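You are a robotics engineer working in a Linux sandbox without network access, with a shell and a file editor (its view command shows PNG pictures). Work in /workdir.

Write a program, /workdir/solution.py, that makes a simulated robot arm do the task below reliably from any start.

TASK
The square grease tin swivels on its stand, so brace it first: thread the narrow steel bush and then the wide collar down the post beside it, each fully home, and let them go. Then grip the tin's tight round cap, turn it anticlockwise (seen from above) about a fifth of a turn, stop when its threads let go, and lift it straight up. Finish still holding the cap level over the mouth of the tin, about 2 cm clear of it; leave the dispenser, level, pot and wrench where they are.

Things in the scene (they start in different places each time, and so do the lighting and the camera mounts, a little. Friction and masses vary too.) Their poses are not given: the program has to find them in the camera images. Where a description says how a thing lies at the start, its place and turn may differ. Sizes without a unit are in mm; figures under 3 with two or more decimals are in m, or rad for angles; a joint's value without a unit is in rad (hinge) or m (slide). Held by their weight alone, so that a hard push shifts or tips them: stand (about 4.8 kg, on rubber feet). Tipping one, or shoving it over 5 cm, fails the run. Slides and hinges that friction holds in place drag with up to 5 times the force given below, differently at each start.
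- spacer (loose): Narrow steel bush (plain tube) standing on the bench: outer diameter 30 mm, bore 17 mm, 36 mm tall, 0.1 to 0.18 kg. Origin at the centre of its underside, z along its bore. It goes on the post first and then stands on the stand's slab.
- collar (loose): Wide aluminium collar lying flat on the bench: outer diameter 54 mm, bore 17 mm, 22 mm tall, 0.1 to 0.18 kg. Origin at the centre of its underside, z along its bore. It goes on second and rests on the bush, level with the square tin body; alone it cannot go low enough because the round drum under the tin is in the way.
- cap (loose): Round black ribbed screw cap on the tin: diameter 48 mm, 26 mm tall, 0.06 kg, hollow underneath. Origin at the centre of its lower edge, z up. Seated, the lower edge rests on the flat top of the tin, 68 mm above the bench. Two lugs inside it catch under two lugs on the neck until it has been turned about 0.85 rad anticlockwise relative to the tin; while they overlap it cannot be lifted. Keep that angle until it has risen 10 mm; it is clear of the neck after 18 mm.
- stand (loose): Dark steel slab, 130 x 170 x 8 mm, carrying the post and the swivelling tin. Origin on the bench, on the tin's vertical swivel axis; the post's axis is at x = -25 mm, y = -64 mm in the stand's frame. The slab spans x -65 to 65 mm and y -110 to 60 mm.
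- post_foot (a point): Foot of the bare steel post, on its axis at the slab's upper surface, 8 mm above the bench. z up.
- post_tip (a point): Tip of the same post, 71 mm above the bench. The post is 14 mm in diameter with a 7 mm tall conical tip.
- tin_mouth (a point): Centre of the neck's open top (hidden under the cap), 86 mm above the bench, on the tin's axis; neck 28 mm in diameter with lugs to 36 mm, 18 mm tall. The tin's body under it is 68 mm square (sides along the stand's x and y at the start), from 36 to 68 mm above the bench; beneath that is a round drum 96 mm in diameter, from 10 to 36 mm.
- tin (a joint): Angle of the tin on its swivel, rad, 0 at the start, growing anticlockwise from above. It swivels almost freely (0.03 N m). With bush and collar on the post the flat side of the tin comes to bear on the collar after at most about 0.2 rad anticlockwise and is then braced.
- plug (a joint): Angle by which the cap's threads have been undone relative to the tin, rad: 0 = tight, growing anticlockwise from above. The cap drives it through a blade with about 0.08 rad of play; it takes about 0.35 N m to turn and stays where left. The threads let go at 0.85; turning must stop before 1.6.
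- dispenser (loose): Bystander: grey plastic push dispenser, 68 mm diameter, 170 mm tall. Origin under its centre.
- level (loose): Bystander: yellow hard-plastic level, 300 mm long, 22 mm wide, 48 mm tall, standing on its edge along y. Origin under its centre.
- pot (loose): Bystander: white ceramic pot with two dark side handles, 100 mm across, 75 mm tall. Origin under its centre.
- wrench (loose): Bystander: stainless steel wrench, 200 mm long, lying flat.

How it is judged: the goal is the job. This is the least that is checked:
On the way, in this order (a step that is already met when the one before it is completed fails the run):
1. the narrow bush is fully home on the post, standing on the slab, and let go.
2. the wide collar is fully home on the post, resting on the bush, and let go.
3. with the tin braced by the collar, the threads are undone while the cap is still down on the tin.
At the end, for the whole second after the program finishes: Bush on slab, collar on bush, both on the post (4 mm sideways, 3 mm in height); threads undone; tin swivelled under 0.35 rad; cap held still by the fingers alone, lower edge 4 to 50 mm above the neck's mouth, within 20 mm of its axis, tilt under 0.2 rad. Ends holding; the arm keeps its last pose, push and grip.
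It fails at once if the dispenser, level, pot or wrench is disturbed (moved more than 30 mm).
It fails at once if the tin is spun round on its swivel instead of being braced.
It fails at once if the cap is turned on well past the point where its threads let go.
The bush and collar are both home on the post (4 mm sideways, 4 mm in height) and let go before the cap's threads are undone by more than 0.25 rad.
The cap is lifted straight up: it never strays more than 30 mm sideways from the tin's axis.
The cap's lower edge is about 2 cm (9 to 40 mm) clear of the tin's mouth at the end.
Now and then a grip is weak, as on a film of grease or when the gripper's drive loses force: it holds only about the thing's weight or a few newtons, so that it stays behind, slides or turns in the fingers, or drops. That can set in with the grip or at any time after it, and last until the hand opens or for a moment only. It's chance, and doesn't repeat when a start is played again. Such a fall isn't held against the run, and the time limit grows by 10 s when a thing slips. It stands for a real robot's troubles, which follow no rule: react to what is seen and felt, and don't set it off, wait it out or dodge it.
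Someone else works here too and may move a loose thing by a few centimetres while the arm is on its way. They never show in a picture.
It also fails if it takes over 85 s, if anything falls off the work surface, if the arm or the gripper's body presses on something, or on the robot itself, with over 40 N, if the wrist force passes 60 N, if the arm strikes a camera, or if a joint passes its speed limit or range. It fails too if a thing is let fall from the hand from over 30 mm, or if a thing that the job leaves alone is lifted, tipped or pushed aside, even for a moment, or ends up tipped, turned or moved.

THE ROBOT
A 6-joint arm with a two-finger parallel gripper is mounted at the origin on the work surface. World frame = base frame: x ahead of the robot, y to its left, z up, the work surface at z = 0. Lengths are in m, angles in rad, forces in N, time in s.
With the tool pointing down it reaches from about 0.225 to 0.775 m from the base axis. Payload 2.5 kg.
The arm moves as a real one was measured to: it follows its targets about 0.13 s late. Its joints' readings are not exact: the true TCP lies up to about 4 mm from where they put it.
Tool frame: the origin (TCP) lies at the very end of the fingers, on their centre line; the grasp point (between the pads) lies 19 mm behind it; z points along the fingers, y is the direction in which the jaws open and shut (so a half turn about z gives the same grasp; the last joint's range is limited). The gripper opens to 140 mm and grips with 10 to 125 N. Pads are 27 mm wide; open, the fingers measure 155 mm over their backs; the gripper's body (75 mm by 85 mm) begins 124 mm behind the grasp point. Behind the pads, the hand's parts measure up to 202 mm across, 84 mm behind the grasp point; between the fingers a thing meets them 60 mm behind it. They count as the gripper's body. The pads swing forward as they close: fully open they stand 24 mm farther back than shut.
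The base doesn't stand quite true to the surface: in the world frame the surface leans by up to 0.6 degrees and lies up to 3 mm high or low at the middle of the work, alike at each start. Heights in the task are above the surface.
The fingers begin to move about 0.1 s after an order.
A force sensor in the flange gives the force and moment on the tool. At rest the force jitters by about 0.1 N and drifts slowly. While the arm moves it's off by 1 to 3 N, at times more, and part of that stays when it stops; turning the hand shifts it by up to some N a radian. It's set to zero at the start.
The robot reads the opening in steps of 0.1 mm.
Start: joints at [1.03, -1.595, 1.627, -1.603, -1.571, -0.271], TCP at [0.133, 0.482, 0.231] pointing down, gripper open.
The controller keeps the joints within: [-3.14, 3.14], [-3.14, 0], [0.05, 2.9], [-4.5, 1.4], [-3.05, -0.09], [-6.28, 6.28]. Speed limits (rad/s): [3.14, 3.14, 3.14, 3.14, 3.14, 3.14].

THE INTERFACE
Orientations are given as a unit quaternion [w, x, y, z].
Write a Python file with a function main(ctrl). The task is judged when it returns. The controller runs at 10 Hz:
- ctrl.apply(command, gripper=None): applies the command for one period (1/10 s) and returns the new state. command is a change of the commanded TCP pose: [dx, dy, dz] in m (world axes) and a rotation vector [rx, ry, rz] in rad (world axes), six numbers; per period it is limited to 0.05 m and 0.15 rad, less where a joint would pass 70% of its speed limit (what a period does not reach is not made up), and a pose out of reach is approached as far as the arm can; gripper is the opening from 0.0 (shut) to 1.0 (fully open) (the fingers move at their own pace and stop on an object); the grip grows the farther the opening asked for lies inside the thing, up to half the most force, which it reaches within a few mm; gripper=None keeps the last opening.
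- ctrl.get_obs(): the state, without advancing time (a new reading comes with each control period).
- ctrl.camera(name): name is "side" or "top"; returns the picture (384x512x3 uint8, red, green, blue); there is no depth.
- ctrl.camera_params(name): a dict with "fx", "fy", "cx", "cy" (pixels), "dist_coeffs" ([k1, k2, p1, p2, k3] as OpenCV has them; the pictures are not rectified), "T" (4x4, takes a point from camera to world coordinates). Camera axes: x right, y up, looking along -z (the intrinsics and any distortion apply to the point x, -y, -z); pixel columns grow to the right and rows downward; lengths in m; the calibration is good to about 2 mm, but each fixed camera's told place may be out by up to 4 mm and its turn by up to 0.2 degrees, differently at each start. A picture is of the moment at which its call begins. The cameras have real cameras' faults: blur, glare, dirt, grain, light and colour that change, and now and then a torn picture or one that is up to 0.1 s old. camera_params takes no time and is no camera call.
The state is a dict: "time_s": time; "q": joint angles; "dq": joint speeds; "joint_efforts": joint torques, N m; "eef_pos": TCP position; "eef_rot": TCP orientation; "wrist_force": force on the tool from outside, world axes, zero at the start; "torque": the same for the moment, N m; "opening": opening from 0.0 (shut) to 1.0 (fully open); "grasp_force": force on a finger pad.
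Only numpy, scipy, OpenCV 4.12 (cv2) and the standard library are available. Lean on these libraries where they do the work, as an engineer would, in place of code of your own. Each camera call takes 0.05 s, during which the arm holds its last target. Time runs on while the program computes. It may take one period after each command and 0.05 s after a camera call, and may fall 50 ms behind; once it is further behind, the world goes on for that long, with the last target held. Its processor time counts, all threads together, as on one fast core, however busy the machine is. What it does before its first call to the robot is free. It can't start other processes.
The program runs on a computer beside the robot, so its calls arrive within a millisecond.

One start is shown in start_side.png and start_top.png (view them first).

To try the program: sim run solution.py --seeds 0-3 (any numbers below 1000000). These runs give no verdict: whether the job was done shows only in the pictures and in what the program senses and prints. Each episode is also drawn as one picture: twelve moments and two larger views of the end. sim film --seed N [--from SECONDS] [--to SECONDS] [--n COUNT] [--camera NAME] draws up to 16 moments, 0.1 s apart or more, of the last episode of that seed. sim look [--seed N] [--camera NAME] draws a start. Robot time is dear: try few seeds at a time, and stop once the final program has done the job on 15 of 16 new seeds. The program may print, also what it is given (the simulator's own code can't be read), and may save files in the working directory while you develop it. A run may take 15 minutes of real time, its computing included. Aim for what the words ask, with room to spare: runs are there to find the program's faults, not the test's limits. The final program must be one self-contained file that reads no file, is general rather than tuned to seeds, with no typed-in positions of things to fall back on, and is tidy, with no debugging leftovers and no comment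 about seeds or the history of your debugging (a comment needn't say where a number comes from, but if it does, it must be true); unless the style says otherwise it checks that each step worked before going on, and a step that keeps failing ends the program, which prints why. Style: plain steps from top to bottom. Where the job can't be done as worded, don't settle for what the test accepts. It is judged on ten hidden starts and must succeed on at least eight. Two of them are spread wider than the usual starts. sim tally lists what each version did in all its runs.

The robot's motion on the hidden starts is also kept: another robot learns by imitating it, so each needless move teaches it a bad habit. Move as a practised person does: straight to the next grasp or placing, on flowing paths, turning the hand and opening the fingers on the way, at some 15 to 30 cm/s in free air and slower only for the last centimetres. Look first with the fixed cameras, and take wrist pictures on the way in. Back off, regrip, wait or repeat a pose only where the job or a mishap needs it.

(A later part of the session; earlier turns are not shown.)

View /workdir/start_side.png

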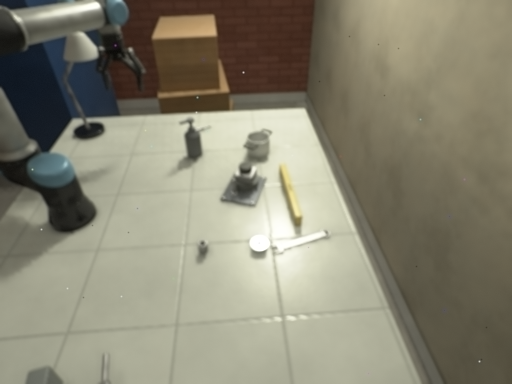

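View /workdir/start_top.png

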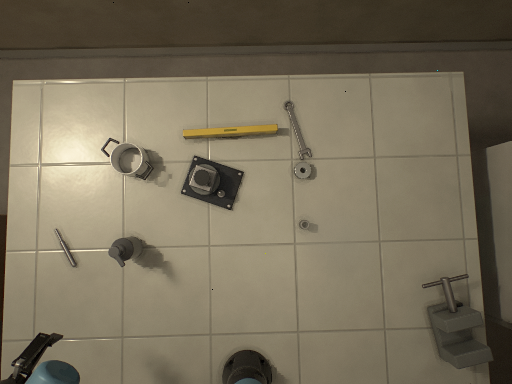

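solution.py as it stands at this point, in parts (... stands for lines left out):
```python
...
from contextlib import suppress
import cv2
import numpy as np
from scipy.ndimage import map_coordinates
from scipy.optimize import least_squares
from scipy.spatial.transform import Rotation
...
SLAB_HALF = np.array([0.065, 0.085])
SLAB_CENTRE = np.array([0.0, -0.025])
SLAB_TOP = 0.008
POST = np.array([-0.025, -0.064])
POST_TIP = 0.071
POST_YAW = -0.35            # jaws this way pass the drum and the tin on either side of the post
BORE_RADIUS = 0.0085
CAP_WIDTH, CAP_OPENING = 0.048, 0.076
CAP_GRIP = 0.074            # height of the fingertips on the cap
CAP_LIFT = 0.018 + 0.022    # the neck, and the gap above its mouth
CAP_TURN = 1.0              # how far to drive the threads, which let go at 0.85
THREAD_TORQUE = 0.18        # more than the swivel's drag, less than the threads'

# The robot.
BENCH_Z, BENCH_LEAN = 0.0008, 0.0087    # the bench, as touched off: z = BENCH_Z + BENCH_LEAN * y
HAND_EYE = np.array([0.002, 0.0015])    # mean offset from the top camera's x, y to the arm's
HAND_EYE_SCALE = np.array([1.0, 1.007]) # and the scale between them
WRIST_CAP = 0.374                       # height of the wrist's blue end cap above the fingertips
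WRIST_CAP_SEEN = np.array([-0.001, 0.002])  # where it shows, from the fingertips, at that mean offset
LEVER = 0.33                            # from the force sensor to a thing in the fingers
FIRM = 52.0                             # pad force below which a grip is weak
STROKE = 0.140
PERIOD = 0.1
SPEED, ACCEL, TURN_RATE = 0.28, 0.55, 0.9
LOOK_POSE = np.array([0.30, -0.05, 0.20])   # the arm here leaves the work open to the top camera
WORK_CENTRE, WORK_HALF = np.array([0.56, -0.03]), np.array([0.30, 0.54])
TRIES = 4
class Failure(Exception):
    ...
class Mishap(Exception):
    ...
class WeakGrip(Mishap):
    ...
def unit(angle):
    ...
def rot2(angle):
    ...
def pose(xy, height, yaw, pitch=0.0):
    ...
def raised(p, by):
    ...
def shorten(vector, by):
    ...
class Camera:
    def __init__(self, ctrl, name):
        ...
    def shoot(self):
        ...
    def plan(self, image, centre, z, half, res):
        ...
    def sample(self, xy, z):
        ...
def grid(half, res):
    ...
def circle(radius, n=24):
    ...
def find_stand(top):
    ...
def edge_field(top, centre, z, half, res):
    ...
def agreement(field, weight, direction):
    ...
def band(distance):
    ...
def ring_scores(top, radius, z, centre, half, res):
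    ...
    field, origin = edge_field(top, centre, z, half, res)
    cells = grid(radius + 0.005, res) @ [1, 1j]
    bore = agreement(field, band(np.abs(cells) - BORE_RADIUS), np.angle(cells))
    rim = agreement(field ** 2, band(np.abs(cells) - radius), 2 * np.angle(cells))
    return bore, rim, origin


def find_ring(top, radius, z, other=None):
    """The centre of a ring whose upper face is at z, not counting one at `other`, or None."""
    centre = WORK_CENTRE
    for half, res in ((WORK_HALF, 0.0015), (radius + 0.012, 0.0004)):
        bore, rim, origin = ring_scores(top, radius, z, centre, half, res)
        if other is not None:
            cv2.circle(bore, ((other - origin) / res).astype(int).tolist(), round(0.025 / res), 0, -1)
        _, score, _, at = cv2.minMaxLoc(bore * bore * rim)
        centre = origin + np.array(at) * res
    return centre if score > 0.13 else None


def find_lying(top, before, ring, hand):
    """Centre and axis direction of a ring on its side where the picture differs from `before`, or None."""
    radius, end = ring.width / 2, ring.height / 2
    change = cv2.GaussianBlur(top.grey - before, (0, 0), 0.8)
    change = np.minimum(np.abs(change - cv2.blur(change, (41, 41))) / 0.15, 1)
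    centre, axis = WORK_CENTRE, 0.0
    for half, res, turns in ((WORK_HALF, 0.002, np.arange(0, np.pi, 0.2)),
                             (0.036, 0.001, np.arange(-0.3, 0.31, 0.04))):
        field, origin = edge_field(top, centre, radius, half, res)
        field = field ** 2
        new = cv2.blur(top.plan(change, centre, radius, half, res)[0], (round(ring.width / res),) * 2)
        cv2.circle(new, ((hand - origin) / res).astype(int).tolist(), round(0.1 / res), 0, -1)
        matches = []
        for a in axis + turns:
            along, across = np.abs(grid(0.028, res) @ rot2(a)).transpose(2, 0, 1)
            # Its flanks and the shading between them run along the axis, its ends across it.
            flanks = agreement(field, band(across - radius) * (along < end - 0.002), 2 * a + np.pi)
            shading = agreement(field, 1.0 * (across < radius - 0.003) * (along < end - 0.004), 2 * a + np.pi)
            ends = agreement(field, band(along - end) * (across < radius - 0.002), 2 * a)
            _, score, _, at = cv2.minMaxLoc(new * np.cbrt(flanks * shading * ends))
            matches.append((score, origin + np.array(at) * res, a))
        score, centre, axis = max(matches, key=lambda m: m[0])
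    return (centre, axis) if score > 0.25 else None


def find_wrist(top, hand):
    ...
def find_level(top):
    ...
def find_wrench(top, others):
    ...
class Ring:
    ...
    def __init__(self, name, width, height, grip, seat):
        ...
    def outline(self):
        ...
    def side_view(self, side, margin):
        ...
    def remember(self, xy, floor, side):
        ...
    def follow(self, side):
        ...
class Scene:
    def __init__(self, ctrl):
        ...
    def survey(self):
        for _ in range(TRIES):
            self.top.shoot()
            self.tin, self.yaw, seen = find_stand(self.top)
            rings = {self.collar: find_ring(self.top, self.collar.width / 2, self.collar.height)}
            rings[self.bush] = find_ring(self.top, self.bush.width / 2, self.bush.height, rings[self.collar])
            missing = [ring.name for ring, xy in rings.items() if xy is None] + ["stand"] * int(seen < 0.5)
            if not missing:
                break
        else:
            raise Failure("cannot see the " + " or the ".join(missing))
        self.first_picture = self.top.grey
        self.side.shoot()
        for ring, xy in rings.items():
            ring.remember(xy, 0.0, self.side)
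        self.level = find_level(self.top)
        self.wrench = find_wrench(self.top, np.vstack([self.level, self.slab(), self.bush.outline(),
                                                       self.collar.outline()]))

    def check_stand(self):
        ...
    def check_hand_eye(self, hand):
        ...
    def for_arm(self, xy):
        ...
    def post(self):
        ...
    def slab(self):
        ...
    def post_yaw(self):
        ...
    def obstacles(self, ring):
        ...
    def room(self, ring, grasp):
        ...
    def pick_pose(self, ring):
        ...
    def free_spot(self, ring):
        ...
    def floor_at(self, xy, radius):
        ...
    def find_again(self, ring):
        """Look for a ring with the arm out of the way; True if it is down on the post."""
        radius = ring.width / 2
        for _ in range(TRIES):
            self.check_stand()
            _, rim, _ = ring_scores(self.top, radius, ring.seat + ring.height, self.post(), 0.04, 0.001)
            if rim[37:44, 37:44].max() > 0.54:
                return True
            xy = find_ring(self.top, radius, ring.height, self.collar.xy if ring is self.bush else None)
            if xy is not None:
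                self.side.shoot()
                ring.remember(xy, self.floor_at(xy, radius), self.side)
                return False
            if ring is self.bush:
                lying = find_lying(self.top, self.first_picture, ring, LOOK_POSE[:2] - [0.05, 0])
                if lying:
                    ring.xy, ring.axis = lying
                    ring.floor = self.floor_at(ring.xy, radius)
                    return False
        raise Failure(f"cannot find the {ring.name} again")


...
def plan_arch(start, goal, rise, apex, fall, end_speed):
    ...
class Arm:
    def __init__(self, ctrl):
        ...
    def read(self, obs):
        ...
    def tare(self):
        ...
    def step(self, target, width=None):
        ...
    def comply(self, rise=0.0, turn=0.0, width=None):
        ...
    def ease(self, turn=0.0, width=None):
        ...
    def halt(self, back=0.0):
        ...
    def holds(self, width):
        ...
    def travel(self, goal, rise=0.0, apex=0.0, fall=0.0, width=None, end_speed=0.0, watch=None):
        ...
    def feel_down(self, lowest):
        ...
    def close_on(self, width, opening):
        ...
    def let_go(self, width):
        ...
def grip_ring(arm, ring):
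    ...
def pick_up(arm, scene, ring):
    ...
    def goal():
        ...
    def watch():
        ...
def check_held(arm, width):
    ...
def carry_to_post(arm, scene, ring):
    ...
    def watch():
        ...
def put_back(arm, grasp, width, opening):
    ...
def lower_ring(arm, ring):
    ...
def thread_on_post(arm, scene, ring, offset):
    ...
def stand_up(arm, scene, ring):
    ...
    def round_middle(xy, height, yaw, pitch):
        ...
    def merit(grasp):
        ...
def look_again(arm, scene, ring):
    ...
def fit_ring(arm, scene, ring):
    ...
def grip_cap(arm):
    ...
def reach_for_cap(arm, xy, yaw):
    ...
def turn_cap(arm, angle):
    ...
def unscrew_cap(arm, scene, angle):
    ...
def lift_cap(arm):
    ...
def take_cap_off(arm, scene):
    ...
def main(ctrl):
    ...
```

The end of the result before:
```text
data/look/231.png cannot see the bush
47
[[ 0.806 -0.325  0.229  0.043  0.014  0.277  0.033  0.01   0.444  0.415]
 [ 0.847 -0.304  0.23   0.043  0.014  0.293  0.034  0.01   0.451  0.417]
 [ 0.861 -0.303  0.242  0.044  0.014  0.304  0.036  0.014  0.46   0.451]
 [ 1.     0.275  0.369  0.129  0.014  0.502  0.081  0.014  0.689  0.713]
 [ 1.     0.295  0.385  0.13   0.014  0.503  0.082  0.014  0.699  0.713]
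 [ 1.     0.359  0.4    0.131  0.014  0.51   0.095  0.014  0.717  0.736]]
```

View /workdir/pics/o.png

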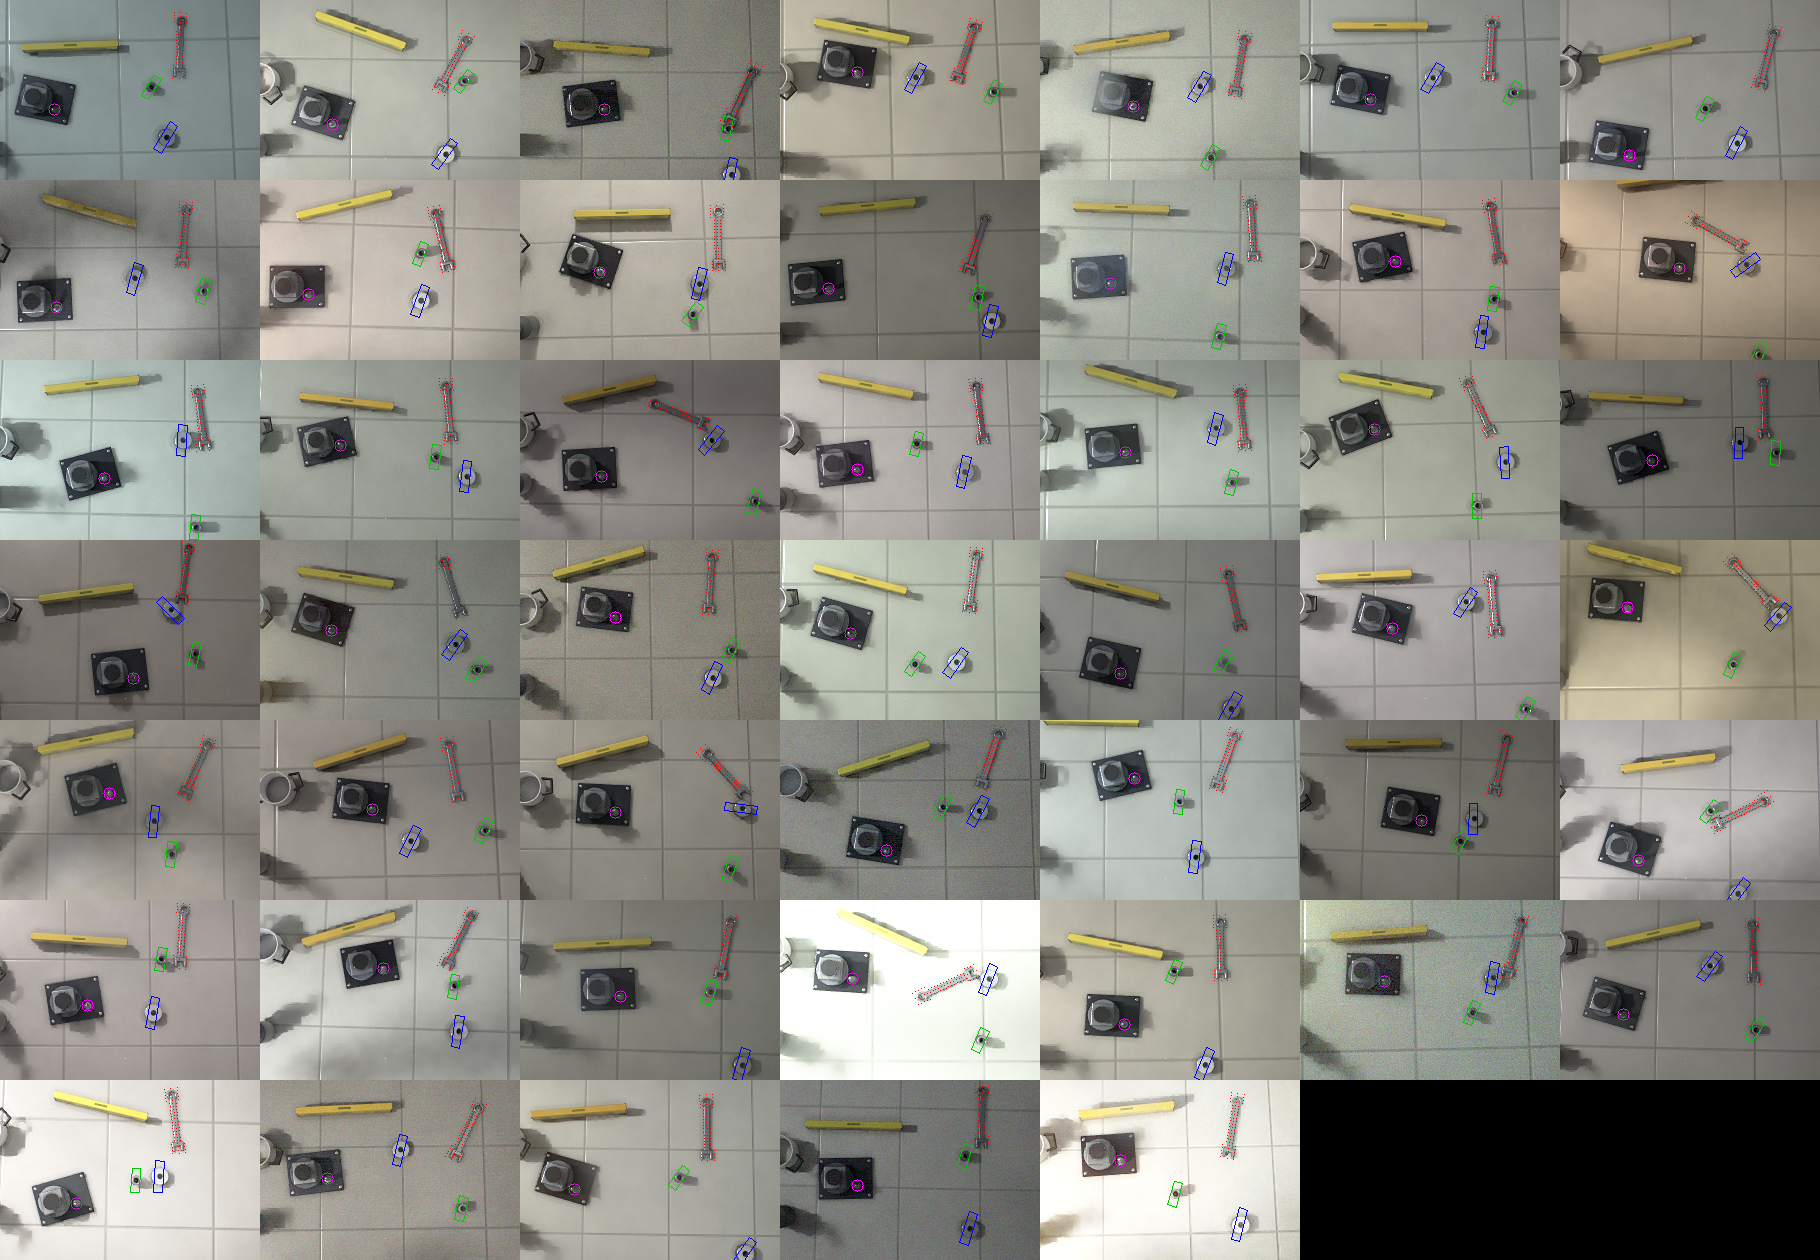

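```bash
cd /workdir; python3 -c "
import cv2
im=cv2.imread('data/look/231.png');cv2.imwrite('pics/o.png',cv2.resize(im,None,fx=3,fy=3,interpolation=cv2.INTER_CUBIC))"
```

View /workdir/pics/o.png

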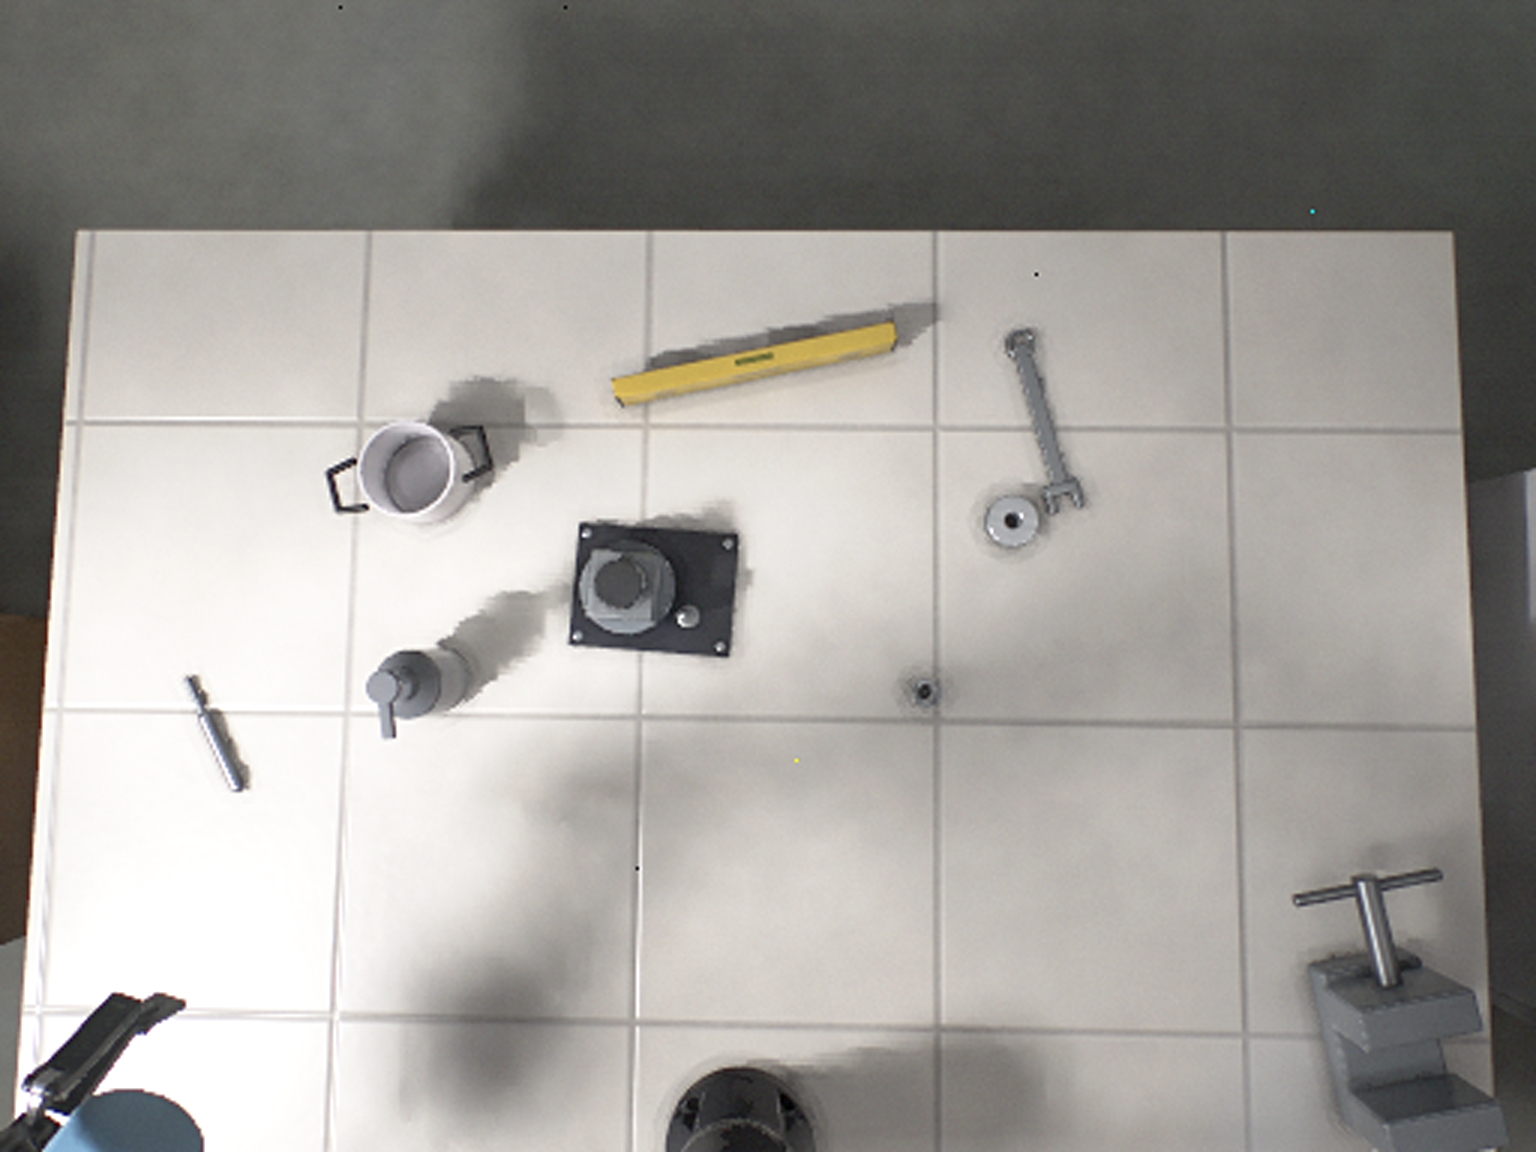

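```bash
cd /workdir; cat > dev/t8.py <<'E'
import pickle,glob,time,sys
sys.path.insert(0,'.')
from solution import *
np.set_printoptions(precision=3,suppress=True,linewidth=160)
D=[pickle.load(open(f,'rb')) for f in sorted(glob.glob('data/g*.pkl'))]
class C:
    def __init__(s,im,d):s.im=im;s.d=d
    def camera_params(s,n):return s.d[n+'_p']
    def camera(s,n):return s.im
L=[C(cv2.imread(f)[...,::-1].copy(),D[0]) for f in sorted(glob.glob('data/look/*.png'))]+[C(d['top'][0],d) for d in D]
F={'b2r':lambda b,r:b*b*r,'b3(r+.3)':lambda b,r:b**3*(r+.3),'b4(r+.5)':lambda b,r:b**4*(r+.5),'b3(r+.6)':lambda b,r:b**3*(r+.6),'b':lambda b,r:b*1}
R={k:[] for k in F}
for c in L:
    t=Camera(c,'top');t.shoot();k=find_ring(t,.027,.022)
    b,r,o=ring_scores(t,.015,.036,WORK_CENTRE,WORK_HALF,.0015);cv2.circle(b,((k-o)/.0015).astype(int).tolist(),16,0,-1)
    at=cv2.minMaxLoc(F['b4(r+.5)'](b,r))[3]
    b2,r2,o=ring_scores(t,.027,.022,WORK_CENTRE,WORK_HALF,.0015);at2=((k-o)/.0015).round().astype(int).tolist()
    for n,f in F.items():
        m=f(b,r);a=cv2.minMaxLoc(m)[1];cv2.circle(m,at,12,0,-1)
        m2=f(b2,r2);a2=m2[at2[1]-2:at2[1]+3,at2[0]-2:at2[0]+3].max();cv2.circle(m2,at2,12,0,-1)
        xy=o+np.array(at)*.0015;bf,rf,_=ring_scores(t,.015,.036,xy,.027,.0004)
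        R[n].append([a,f(bf,rf).max(),m.max(),a2,m2.max(),a/m.max(),a2/m2.max()])
for n in F: r=np.sort(R[n],0);print(n,'\n',r[[0,1,2,-2,-1]])
E
python3 dev/t8.py
```

```text
b2r 
 [[ 0.096  0.072  0.043  0.277  0.033  1.016  3.087]
 [ 0.229  0.19   0.043  0.291  0.034  2.295  3.093]
 [ 0.23   0.194  0.044  0.293  0.037  2.31   3.914]
 [ 0.396  0.356  0.13   0.51   0.11   7.462 12.07 ]
 [ 0.4    0.358  0.131  0.537  0.118  7.627 12.944]]
b3(r+.3) 
 [[0.177 0.122 0.072 0.436 0.151 1.365 1.72 ]
 [0.317 0.25  0.075 0.443 0.152 2.25  1.872]
 [0.326 0.272 0.078 0.458 0.162 2.401 2.109]
 [0.554 0.486 0.179 0.727 0.287 5.937 3.844]
 [0.561 0.496 0.181 0.755 0.306 6.261 3.898]]
b4(r+.5) 
 [[0.184 0.111 0.068 0.491 0.168 1.458 1.539]
 [0.323 0.234 0.074 0.507 0.195 2.398 1.706]
 [0.326 0.27  0.076 0.515 0.2   2.66  1.742]
 [0.606 0.544 0.169 0.845 0.366 6.926 3.342]
 [0.622 0.553 0.187 0.867 0.396 9.202 3.957]]
b3(r+.6) 
 [[0.292 0.2   0.141 0.631 0.269 1.341 1.449]
 [0.463 0.362 0.143 0.645 0.299 1.994 1.57 ]
 [0.464 0.401 0.15  0.657 0.304 2.227 1.608]
 [0.758 0.692 0.276 0.979 0.486 4.58  2.679]
 [0.771 0.692 0.295 1.005 0.516 5.458 2.99 ]]
b 
 [[0.726 0.638 0.566 0.864 0.731 1.074 0.978]
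 [0.773 0.72  0.593 0.867 0.78  1.104 0.983]
 [0.786 0.753 0.607 0.872 0.783 1.159 1.003]
 [0.908 0.893 0.723 0.944 0.908 1.45  1.199]
 [0.91  0.894 0.725 0.944 0.911 1.569 1.249]]
```

```bash
cd /workdir; python3 - <<'E'
s=open('solution.py').read()
def rep(a,b):
    global s
    assert s.count(a)==1,(a,s.count(a));s=s.replace(a,b)
def cut(a,b,new):
    global s
    i=s.index(a);j=s.index(b,i);s=s[:i]+new+s[j:]
cut("def find_ring","def find_lying",'''def find_ring(top, ring, least, other=None):
    """The centre of the upright ring, not counting one at `other`; None if it scores under `least`."""
    centre, scores = WORK_CENTRE, []
    for half, res in ((WORK_HALF, 0.0015), (ring.width / 2 + 0.008, 0.0005)):
        bore, rim, origin = ring_scores(top, ring.width / 2, ring.height, centre, half, res)
        if other is not None:
            cv2.circle(bore, ((other - origin) / res).astype(int).tolist(), round(0.025 / res), 0, -1)
        _, score, _, at = cv2.minMaxLoc(bore ** 3 * (rim + 0.3))
        centre = origin + np.array(at) * res
        scores.append(score)
    return centre if max(scores) > least else None


''')
rep("find_ring(self.top, self.collar.width / 2, self.collar.height)","find_ring(self.top, self.collar, 0.25)")
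rep("find_ring(self.top, self.bush.width / 2, self.bush.height, rings[self.collar])","find_ring(self.top, self.bush, 0.12, rings[self.collar])")
rep("find_ring(self.top, radius, ring.height, self","find_ring(self.top, ring, 0.24, self")
rep("HAND_EYE_SCALE = np.array([1.0, 1.007]) # and","HAND_EYE_SCALE = np.array([1, 1.007])   # and")
open('solution.py','w').write(s)
E
python3 dev/t7.py; sed -n 300,470p solution.py; sim run solution.py --seeds 1000-1007 | sed 's/(forces smoothed.*limit)//'
```

```text
48
[[ 0.806 -0.325  0.096  0.043  0.014  0.277  0.033  0.009  0.444  0.415]
 [ 0.847 -0.304  0.229  0.043  0.014  0.293  0.034  0.01   0.451  0.417]
 [ 0.861 -0.303  0.23   0.044  0.014  0.304  0.036  0.014  0.461  0.45 ]
 [ 1.     0.275  0.369  0.129  0.014  0.502  0.081  0.014  0.69   0.713]
 [ 1.     0.295  0.385  0.13   0.014  0.503  0.082  0.014  0.699  0.713]
 [ 1.     0.359  0.4    0.131  0.014  0.51   0.095  0.014  0.716  0.736]]
        _, score, _, at = cv2.minMaxLoc(match)
        col, row = np.round((self.xy - self.first_xy + reach) / 0.001).astype(int)
        if score > max(0.8, match[row, col] + 0.03, 1 - 0.35 * (1 - match[row, col])):
            self.xy = self.first_xy + np.array(at) * 0.001 - reach
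        return score > 0.93


class Scene:
    def __init__(self, ctrl):
        self.top, self.side = Camera(ctrl, "top"), Camera(ctrl, "side")
        self.bush = Ring("bush", 0.030, 0.036, grip=0.015, seat=SLAB_TOP)
        self.collar = Ring("collar", 0.054, 0.022, grip=0.005, seat=SLAB_TOP + 0.036)
        self.hand_eye = HAND_EYE
        self.post_felt = np.zeros(2)    # how far the post was felt to be from where it was expected

    def survey(self):
        for _ in range(TRIES):
            self.top.shoot()
            self.tin, self.yaw, seen = find_stand(self.top)
            rings = {self.collar: find_ring(self.top, self.collar, 0.25)}
            rings[self.bush] = find_ring(self.top, self.bush, 0.12, rings[self.collar])
            missing = [ring.name for ring, xy in rings.items() if xy is None] + ["stand"] * int(seen < 0.5)
            if not missing:
                break
        else:
            raise Failure("cannot see the " + " or the ".join(missing))
        self.first_picture = self.top.grey
        self.side.shoot()
        for ring, xy in rings.items():
            ring.remember(xy, 0.0, self.side)
        self.level = find_level(self.top)
        self.wrench = find_wrench(self.top, np.vstack([self.level, self.slab(), self.bush.outline(),
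                                                       self.collar.outline()]))

    def check_stand(self):
        """Take a new top picture, and note it if the stand shows in another place."""
        self.top.shoot()
        tin, yaw, seen = find_stand(self.top)
        if seen > 0.8 and np.linalg.norm(tin + rot2(yaw) @ POST - self.post()) > 0.004:
            self.tin, self.yaw = tin, yaw

    def check_hand_eye(self, hand):
        """The camera's error differs at each start; the wrist, in the last top picture, shows it."""
        seen = find_wrist(self.top, hand)
        if seen is not None:
            self.hand_eye = HAND_EYE - (seen - WRIST_CAP_SEEN)

    def for_arm(self, xy):
        return xy * HAND_EYE_SCALE + self.hand_eye

    def post(self):
        return self.tin + rot2(self.yaw) @ POST

    def slab(self):
        return self.tin + (grid(1.0, 0.125).reshape(-1, 2) * SLAB_HALF + SLAB_CENTRE) @ rot2(self.yaw).T

    def post_yaw(self):
        """Direction of the jaws at the post."""
        return (self.yaw + POST_YAW + np.pi / 2) % np.pi - np.pi / 2

    def obstacles(self, ring):
        """Rows of x, y and height for the things that the hand must miss when it handles this ring."""
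        things = [(self.level, 0.048), (self.wrench, 0.010), (self.tin + circle(0.048), 0.068),
                  (self.tin + circle(CAP_WIDTH / 2), 0.094), (self.post() + circle(0.015), POST_TIP)]
        things += [(self.slab(), 0.012)] if ring.floor == 0 else []
        things += [(other.outline(), other.height)
                   for other in (self.bush, self.collar) if other is not ring and other.xy is not None]
        return np.vstack([np.column_stack([xy, np.full(len(xy), z)]) for xy, z in things])

    def room(self, ring, grasp):
        """The gap, up to what is enough, between the open hand at this grasp and the nearest thing."""
        points = self.obstacles(ring) - grasp[:3]
        points = points[points[:, 2] > -0.004 - 0.014 * abs(np.sin(grasp[4]))]
        up = points[:, 2].clip(0)
        lean = -up * np.tan(grasp[4]) / 2
        across, along = (points[:, :2] @ rot2(grasp[3])).T
        gaps = [np.abs(across) - (ring.opening / 2 + 0.008 + 0.3 * up), np.abs(along - lean) - (0.014 + np.abs(lean))]
        return min(np.hypot(*np.clip(gaps, 0, None)).min(), 0.014)

    def pick_pose(self, ring):
        """The grasp that keeps the fingers off the neighbours and turns the hand the least."""
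        grasps = [pose(self.for_arm(ring.xy), ring.floor + ring.grip, self.post_yaw() + turn)
                  for turn in np.linspace(-1.6, 1.6, 33)]
        return max(grasps, key=lambda g: self.room(ring, g) - 0.003 * abs(g[3] - self.post_yaw()))

    def free_spot(self, ring):
        """An empty place on the near part of the bench."""
        spots = WORK_CENTRE - [0.10, 0.10] + grid(0.08, 0.02).reshape(-1, 2)
        gaps = np.linalg.norm(spots[:, None] - self.obstacles(ring)[:, :2], axis=2).min(1)
        return spots[np.argmax(np.minimum(gaps, 0.08) - 0.05 * spots[:, 0])]

    def floor_at(self, xy, radius):
        """The height of what a ring here stands or leans on."""
        beyond = np.abs((xy - self.tin) @ rot2(self.yaw) - SLAB_CENTRE) - SLAB_HALF
        return SLAB_TOP * (np.linalg.norm(beyond.clip(0)) < radius - 0.003)

    def find_again(self, ring):
        """Look for a ring with the arm out of the way; True if it is down on the post."""
        radius = ring.width / 2
        for _ in range(TRIES):
            self.check_stand()
            _, rim, _ = ring_scores(self.top, radius, ring.seat + ring.height, self.post(), 0.04, 0.001)
            if rim[37:44, 37:44].max() > 0.54:
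                return True
            xy = find_ring(self.top, ring, 0.24, self.collar.xy if ring is self.bush else None)
            if xy is not None:
                self.side.shoot()
                ring.remember(xy, self.floor_at(xy, radius), self.side)
                return False
            if ring is self.bush:
                lying = find_lying(self.top, self.first_picture, ring, LOOK_POSE[:2] - [0.05, 0])
                if lying:
                    ring.xy, ring.axis = lying
                    ring.floor = self.floor_at(ring.xy, radius)
                    return False
        raise Failure(f"cannot find the {ring.name} again")


# ---------------------------------------------------------------- moving

def plan_arch(start, goal, rise, apex, fall, end_speed):
    """Poses, a period apart: straight up to `rise`, over `apex`, and straight down from `fall`."""
    if np.abs(goal - start).max() < 0.002 and max(rise, apex, fall) <= goal[2]:
        return goal[None]
    rise, fall = max(rise, start[2]), max(fall, goal[2])
    apex = max(apex, rise, fall)
    a, b, middle = start[:2], goal[:2], (start[:2] + goal[:2]) / 2
    t = np.linspace(0, 1, 120)[1:, None]
    path = [start[None, :3]]
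    for p, q, r in (((*a, start[2]), (*a, (start[2] + rise) / 2), (*a, rise)),
                    ((*a, rise), (*a, apex), (*middle, apex)),
                    ((*middle, apex), (*b, apex), (*b, fall)),
                    ((*b, fall), (*b, (fall + goal[2]) / 2), (*b, goal[2]))):
        path.append((1 - t) ** 2 * p + 2 * t * (1 - t) * q + t ** 2 * r)
    path = np.vstack(path)
    length = np.append(0, np.cumsum(np.linalg.norm(np.diff(path, axis=0), axis=1) + 1e-9))
    s = np.linspace(0, length[-1], 200)
    ds = s[1]
    path = np.column_stack([np.interp(s, length, column) for column in path.T])

    # The hand turns on the arch itself, not on the straight ends.
    u = np.interp(s, [rise - start[2], s[-1] - (fall - goal[2]) + 1e-6], [0, 1])
    angles = start[3:] + (u * u * (3 - 2 * u))[:, None] * (goal[3:] - start[3:])
    bend = np.linalg.norm(np.gradient(np.gradient(path, ds, axis=0), ds, axis=0), axis=1)
    twist = np.linalg.norm(np.gradient(angles, ds, axis=0), axis=1)
    speed = np.minimum.reduce([np.full(len(s), SPEED), np.sqrt(1.5 * ACCEL / (bend + 1e-6)),
                               TURN_RATE / (twist + 1e-6)])
    speed[0], speed[-1] = 0.0, end_speed
    speed = np.sqrt((speed ** 2 + 2 * ACCEL * np.abs(s[:, None] - s)).min(1))
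    time = np.append(0, np.cumsum(2 * ds / (speed[1:] + speed[:-1])))
    ticks = np.linspace(0, time[-1], int(np.ceil(time[-1] / PERIOD)) + 1)[1:]
    return np.column_stack([np.interp(ticks, time, column) for column in np.hstack([path, angles]).T])


class Arm:
    def __init__(self, ctrl):
        self.ctrl = ctrl
        self.zero = np.zeros(6)
        self.read(ctrl.get_obs())
        self.target = self.pose.copy()

    def read(self, obs):
        self.obs = obs
        x, y, z = obs["eef_pos"]
        jaws = Rotation.from_quat(obs["eef_rot"], scalar_first=True).apply([0, 1, 0])
        self.pose = pose((x, y), z - BENCH_Z - BENCH_LEAN * y, np.arctan2(jaws[1], jaws[0]))
        self.force, moment = np.split(np.append(obs["wrist_force"], obs["torque"]) - self.zero, 2)
        self.drag = -moment[2]      # torque against turning anticlockwise
        # The moment tells the sideways force better than the force reading, which shifts as the hand turns.
        self.side_force = np.array([-moment[1], moment[0]]) / LEVER
        self.width = obs["opening"] * STROKE
seed 1000: ran (24.17 s, 0.12 s of it while the program computed)
  peaks : {'wrist_N': 12.47, 'joint_speed': 0.28}; upsets: ['spacer was moved 30 mm at 2.7 s']
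  printed:
    done: the tin is braced and its cap is held above it
seed 1001: ran (23.16 s, 0.11 s of it while the program computed)
  peaks : {'wrist_N': 24.81, 'joint_speed': 0.27}; upsets: ['spacer was moved 31 mm at 3.4 s']
  printed:
    done: the tin is braced and its cap is held above it
seed 1002: ran (23.61 s, 0.11 s of it while the program computed)
  peaks : {'wrist_N': 15.92, 'joint_speed': 0.25}
  printed:
    done: the tin is braced and its cap is held above it
seed 1003: ran (24.91 s, 0.11 s of it while the program computed)
  peaks : {'wrist_N': 23.71, 'joint_speed': 0.25}; upsets: ['spacer was moved 34 mm at 3.1 s']
  printed:
    the grip on the bush is weak
    the grip on the collar is weak
    done: the tin is braced and its cap is held above it
seed 1004: ran (24.1 s, 0.1 s of it while the program computed)
  peaks : {'wrist_N': 37.45, 'joint_speed': 0.35}; upsets: ['spacer was moved 32 mm at 2.8 s']
  printed:
    the grip on the bush is weak
    done: the tin is braced and its cap is held above it
seed 1005: ran (22.97 s, 0.12 s of it while the program computed)
  peaks : {'wrist_N': 18.49, 'joint_speed': 0.25}
  printed:
    done: the tin is braced and its cap is held above it
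seed 1006: ran (24.51 s, 0.11 s of it while the program computed)
  peaks : {'wrist_N': 21.48, 'joint_speed': 0.32}; upsets: ['spacer was moved 27 mm at 3.5 s']
  printed:
    done: the tin is braced and its cap is held above it
seed 1007: ran (24.52 s, 0.12 s of it while the program computed)
  peaks : {'wrist_N': 20.62, 'joint_speed': 0.33}; upsets: ['spacer was moved 19 mm at 3.2 s']
  printed:
    done: the tin is braced and its cap is held above it
seed 1000 drawn, picture: /workdir/pics/film_53_1000.png
seed 1001 drawn, picture: /workdir/pics/film_53_1001.png
seed 1002 drawn, picture: /workdir/pics/film_53_1002.png
seed 1003 drawn, picture: /workdir/pics/film_53_1003.png
seed 1004 drawn, picture: /workdir/pics/film_53_1004.png
seed 1005 drawn, picture: /workdir/pics/film_53_1005.png
seed 1006 drawn, picture: /workdir/pics/film_53_1006.png
seed 1007 drawn, picture: /workdir/pics/film_53_1007.png
8 run
```

```bash
cd /workdir; sim run solution.py --seeds 1008-1015 | sed 's/(forces smoothed.*limit)//' | grep -v -e drawn -e printed; python3 - <<'E'
import cv2,glob,numpy as np,os
out=[]
for s in range(1000,1016):
    f=max(glob.glob(f'pics/film_*_{s}.png'),key=os.path.getmtime);im=cv2.imread(f)[675:,600:]
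    v=cv2.resize(im[130:290,215:375],None,fx=3,fy=3,interpolation=cv2.INTER_CUBIC);cv2.putText(v,str(s),(5,22),0,.8,(0,0,255),2);out.append(v)
cv2.imwrite('pics/o.png',np.vstack([np.hstack(out[i:i+4]) for i in range(0,16,4)]))
E
```

View /workdir/pics/o.png

```text
seed 1008: ran (28.87 s, 0.12 s of it while the program computed)
  peaks : {'wrist_N': 15.62, 'joint_speed': 0.31}; upsets: ['spacer was moved 19 mm at 3.2 s']
    the grip on the bush is weak
    the grip on the bush is weak
    done: the tin is braced and its cap is held above it
seed 1009: ran (24.72 s, 0.12 s of it while the program computed)
  peaks : {'wrist_N': 13.69, 'joint_speed': 0.31}; upsets: ['spacer was moved 32 mm at 3.4 s']
    the cap slips in the fingers
    done: the tin is braced and its cap is held above it
seed 1010: ran (23.37 s, 0.12 s of it while the program computed)
  peaks : {'wrist_N': 16.74, 'joint_speed': 0.33}
    done: the tin is braced and its cap is held above it
seed 1011: ran (23.87 s, 0.12 s of it while the program computed)
  peaks : {'wrist_N': 19.57, 'joint_speed': 0.27}; upsets: ['spacer was moved 32 mm at 3.0 s']
    the grip on the bush is weak
    done: the tin is braced and its cap is held above it
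seed 1012: ran (26.85 s, 0.1 s of it while the program computed)
  peaks : {'wrist_N': 16.01, 'joint_speed': 0.27}
    the grip on the bush is weak
    the cap slips in the fingers
    done: the tin is braced and its cap is held above it
seed 1013: ran (22.5 s, 0.1 s of it while the program computed)
  peaks : {'wrist_N': 14.19, 'joint_speed': 0.25}; upsets: ['spacer was moved 30 mm at 3.1 s']
    done: the tin is braced and its cap is held above it
seed 1014: ran (23.31 s, 0.11 s of it while the program computed)
  peaks : {'wrist_N': 18.16, 'joint_speed': 0.26}
    done: the tin is braced and its cap is held above it
seed 1015: ran (26.89 s, 0.09 s of it while the program computed)
  peaks : {'wrist_N': 19.83, 'joint_speed': 0.26}; upsets: ['spacer was moved 29 mm at 3.4 s']
    the grip on the collar is weak
    the grip on the collar is weak
    done: the tin is braced and its cap is held above it
8 run
```

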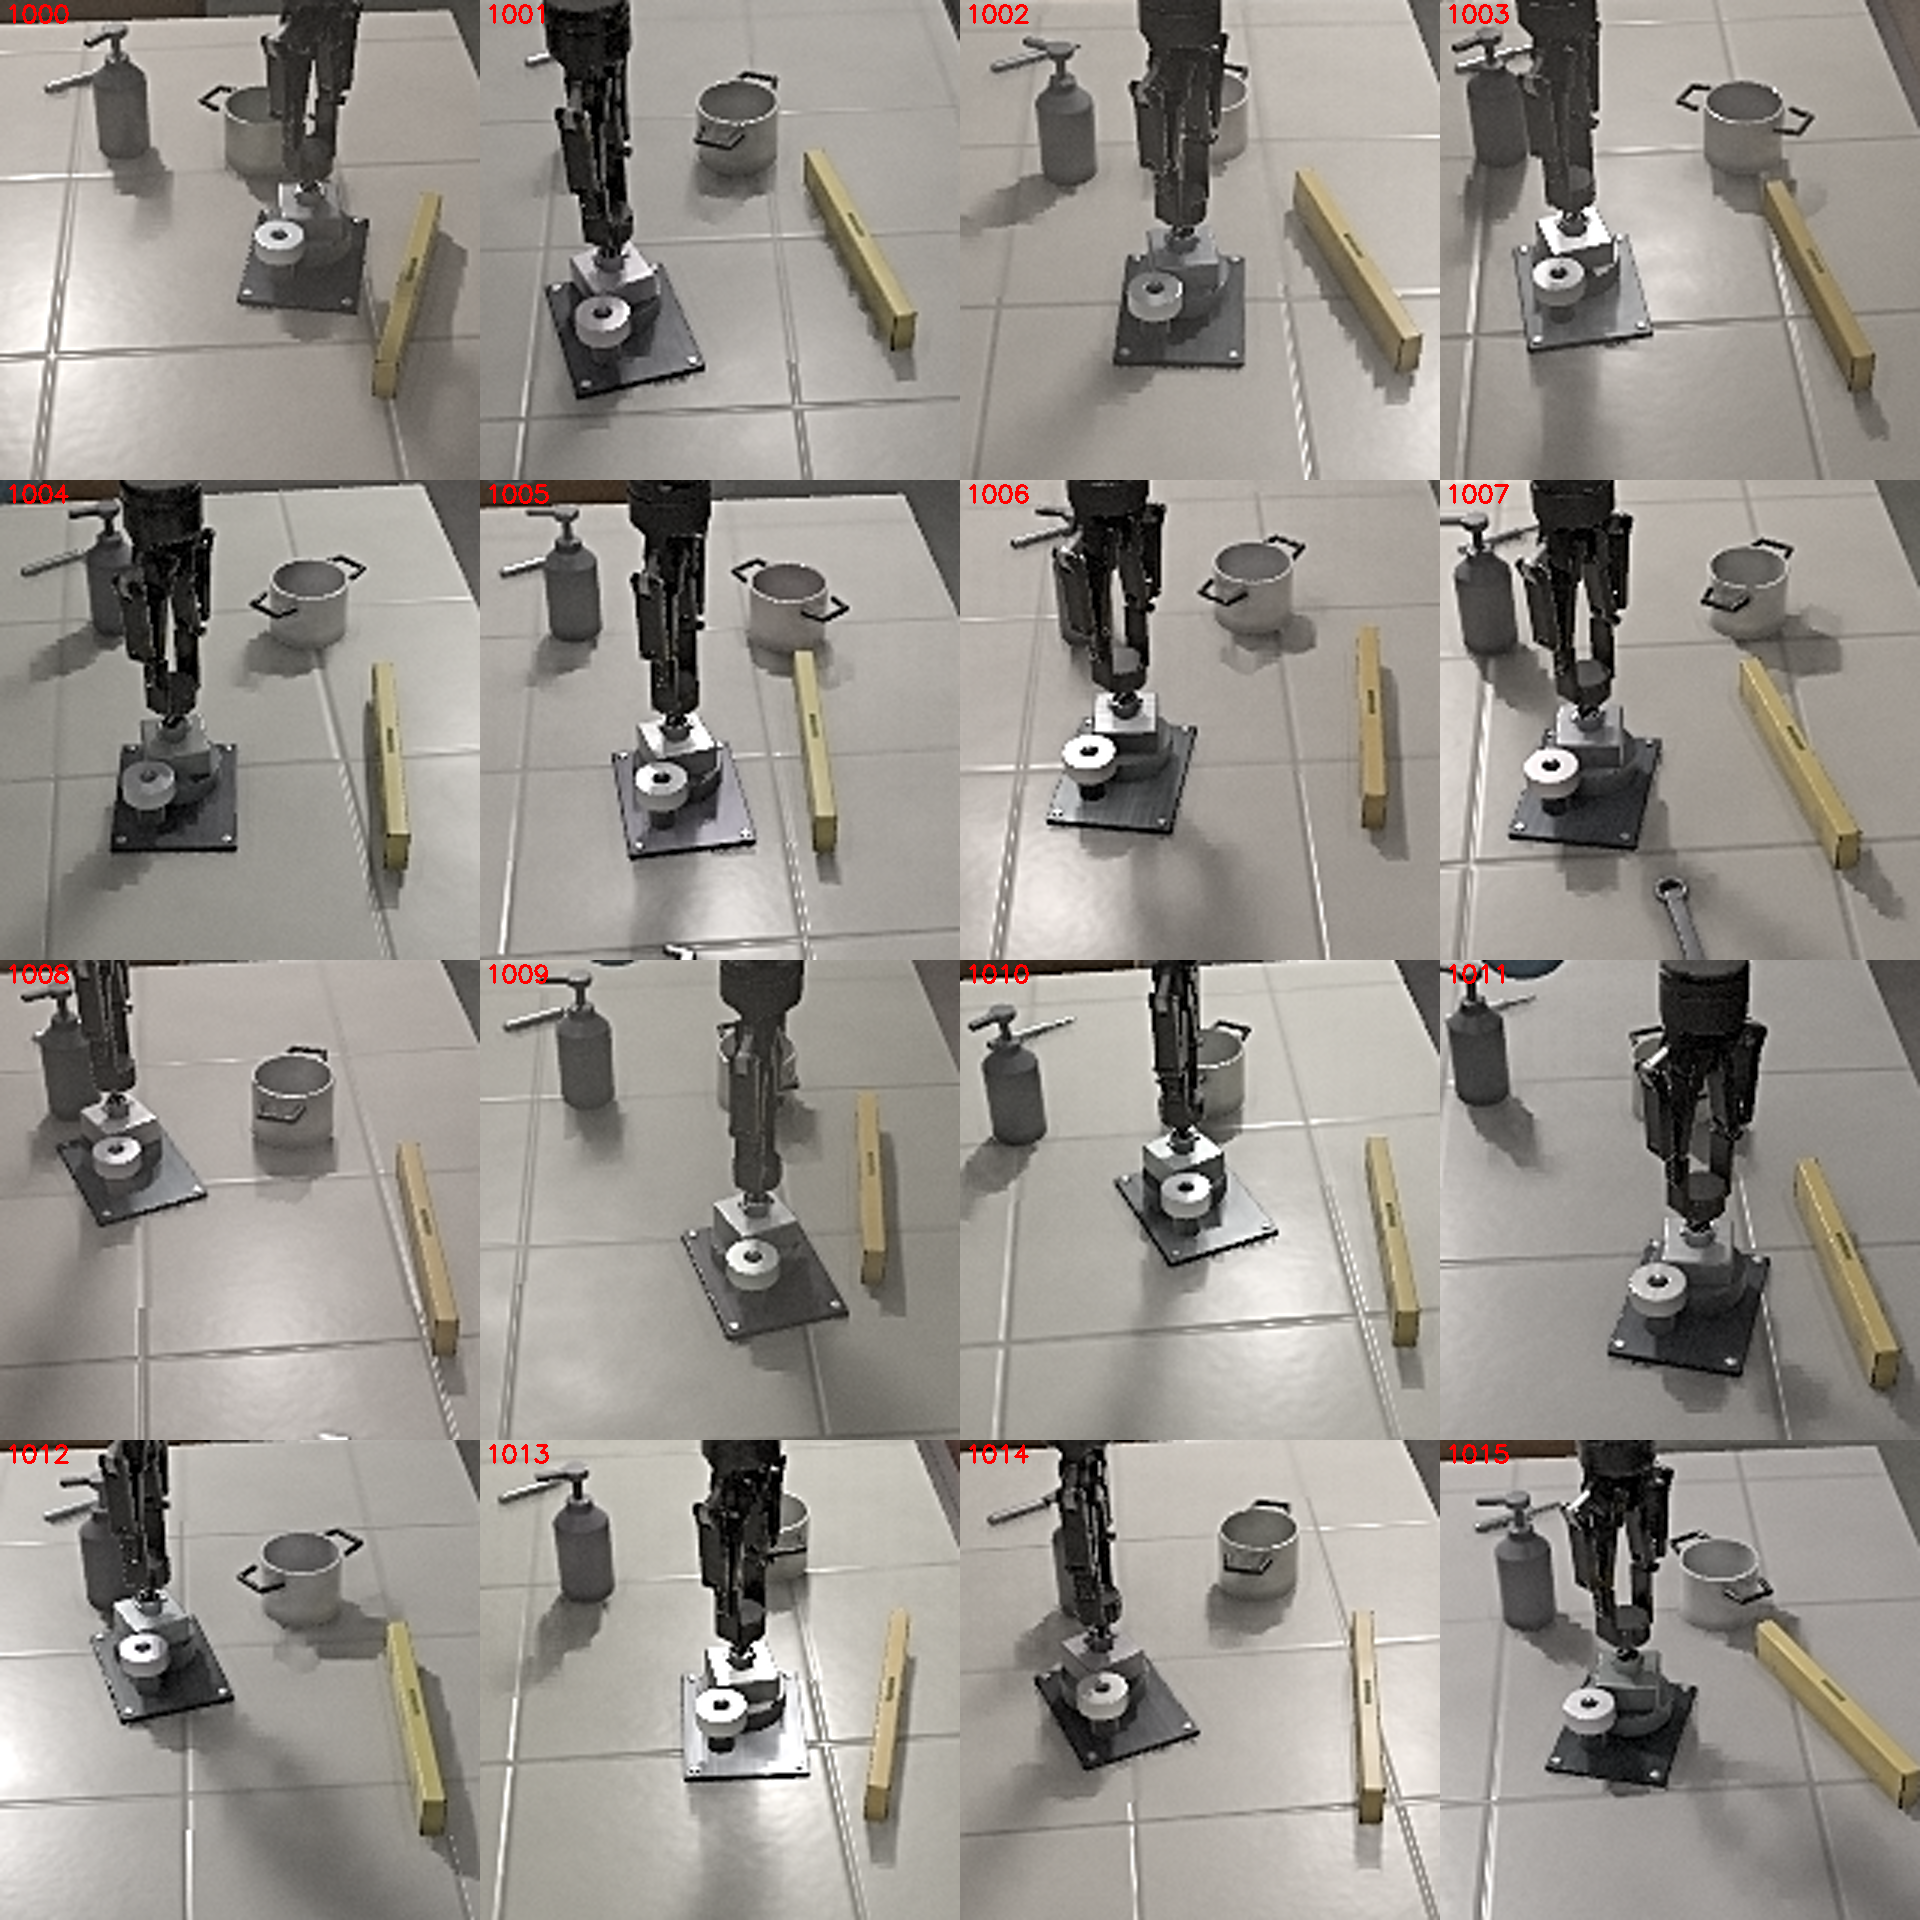

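```bash
cd /workdir; sim tally; grep -n -i -e seed -e debug -e "open(" solution.py; wc -l solution.py
```

```text
versions 1-1: 2 runs
version 2, dev/grab.py: 10 runs, on seeds 2-11; peak wrist force 0 N, highest fall 0 mm, largest shift of a thing to be left alone 0 mm
version 3, dev/run.py: 1 runs, on seeds 3; peak wrist force 15 N, highest fall 0 mm, largest shift of a thing to be left alone 0 mm
version 4, dev/run.py: 1 runs, on seeds 4; peak wrist force 42 N, highest fall 0 mm, largest shift of a thing to be left alone 0 mm
version 5, dev/run.py: 2 runs, on seeds 4,9; peak wrist force 40 N, highest fall 0 mm, largest shift of a thing to be left alone 0 mm
version 6, dev/run.py: 4 runs, on seeds 0-3; peak wrist force 32 N, highest fall 0 mm, largest shift of a thing to be left alone 0 mm
version 7, dev/run.py: 6 runs, on seeds 1,5-9; peak wrist force 26 N, highest fall 0 mm, largest shift of a thing to be left alone 0 mm
version 8, dev/run.py: 5 runs, on seeds 0,5-7,10; peak wrist force 19 N, highest fall 92 mm, largest shift of a thing to be left alone 0 mm
version 9, dev/run.py: 4 runs, on seeds 4-5,7,11; peak wrist force 64 N, highest fall 81 mm, largest shift of a thing to be left alone 0 mm
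version 10, dev/run.py: 5 runs, on seeds 0-3,7; peak wrist force 50 N, highest fall 92 mm, largest shift of a thing to be left alone 0 mm
version 11, dev/run.py: 3 runs, on seeds 4-6; peak wrist force 19 N, highest fall 19 mm, largest shift of a thing to be left alone 0 mm
version 12, dev/run.py: 2 runs, on seeds 4-5; peak wrist force 22 N, highest fall 19 mm, largest shift of a thing to be left alone 0 mm
version 13, solution.py as it stands: 16 runs, on seeds 1000-1015; peak wrist force 38 N, highest fall 0 mm, largest shift of a thing to be left alone 0 mm
844 solution.py
```

```bash
cd /workdir && python3 -m py_compile solution.py && wc -l solution.py && sim tally | tail -25
```

```text
844 solution.py
versions 1-1: 2 runs
version 2, dev/grab.py: 10 runs, on seeds 2-11; peak wrist force 0 N, highest fall 0 mm, largest shift of a thing to be left alone 0 mm
version 3, dev/run.py: 1 runs, on seeds 3; peak wrist force 15 N, highest fall 0 mm, largest shift of a thing to be left alone 0 mm
version 4, dev/run.py: 1 runs, on seeds 4; peak wrist force 42 N, highest fall 0 mm, largest shift of a thing to be left alone 0 mm
version 5, dev/run.py: 2 runs, on seeds 4,9; peak wrist force 40 N, highest fall 0 mm, largest shift of a thing to be left alone 0 mm
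version 6, dev/run.py: 4 runs, on seeds 0-3; peak wrist force 32 N, highest fall 0 mm, largest shift of a thing to be left alone 0 mm
version 7, dev/run.py: 6 runs, on seeds 1,5-9; peak wrist force 26 N, highest fall 0 mm, largest shift of a thing to be left alone 0 mm
version 8, dev/run.py: 5 runs, on seeds 0,5-7,10; peak wrist force 19 N, highest fall 92 mm, largest shift of a thing to be left alone 0 mm
version 9, dev/run.py: 4 runs, on seeds 4-5,7,11; peak wrist force 64 N, highest fall 81 mm, largest shift of a thing to be left alone 0 mm
version 10, dev/run.py: 5 runs, on seeds 0-3,7; peak wrist force 50 N, highest fall 92 mm, largest shift of a thing to be left alone 0 mm
version 11, dev/run.py: 3 runs, on seeds 4-6; peak wrist force 19 N, highest fall 19 mm, largest shift of a thing to be left alone 0 mm
version 12, dev/run.py: 2 runs, on seeds 4-5; peak wrist force 22 N, highest fall 19 mm, largest shift of a thing to be left alone 0 mm
version 13, solution.py as it stands: 16 runs, on seeds 1000-1015; peak wrist force 38 N, highest fall 0 mm, largest shift of a thing to be left alone 0 mm
```

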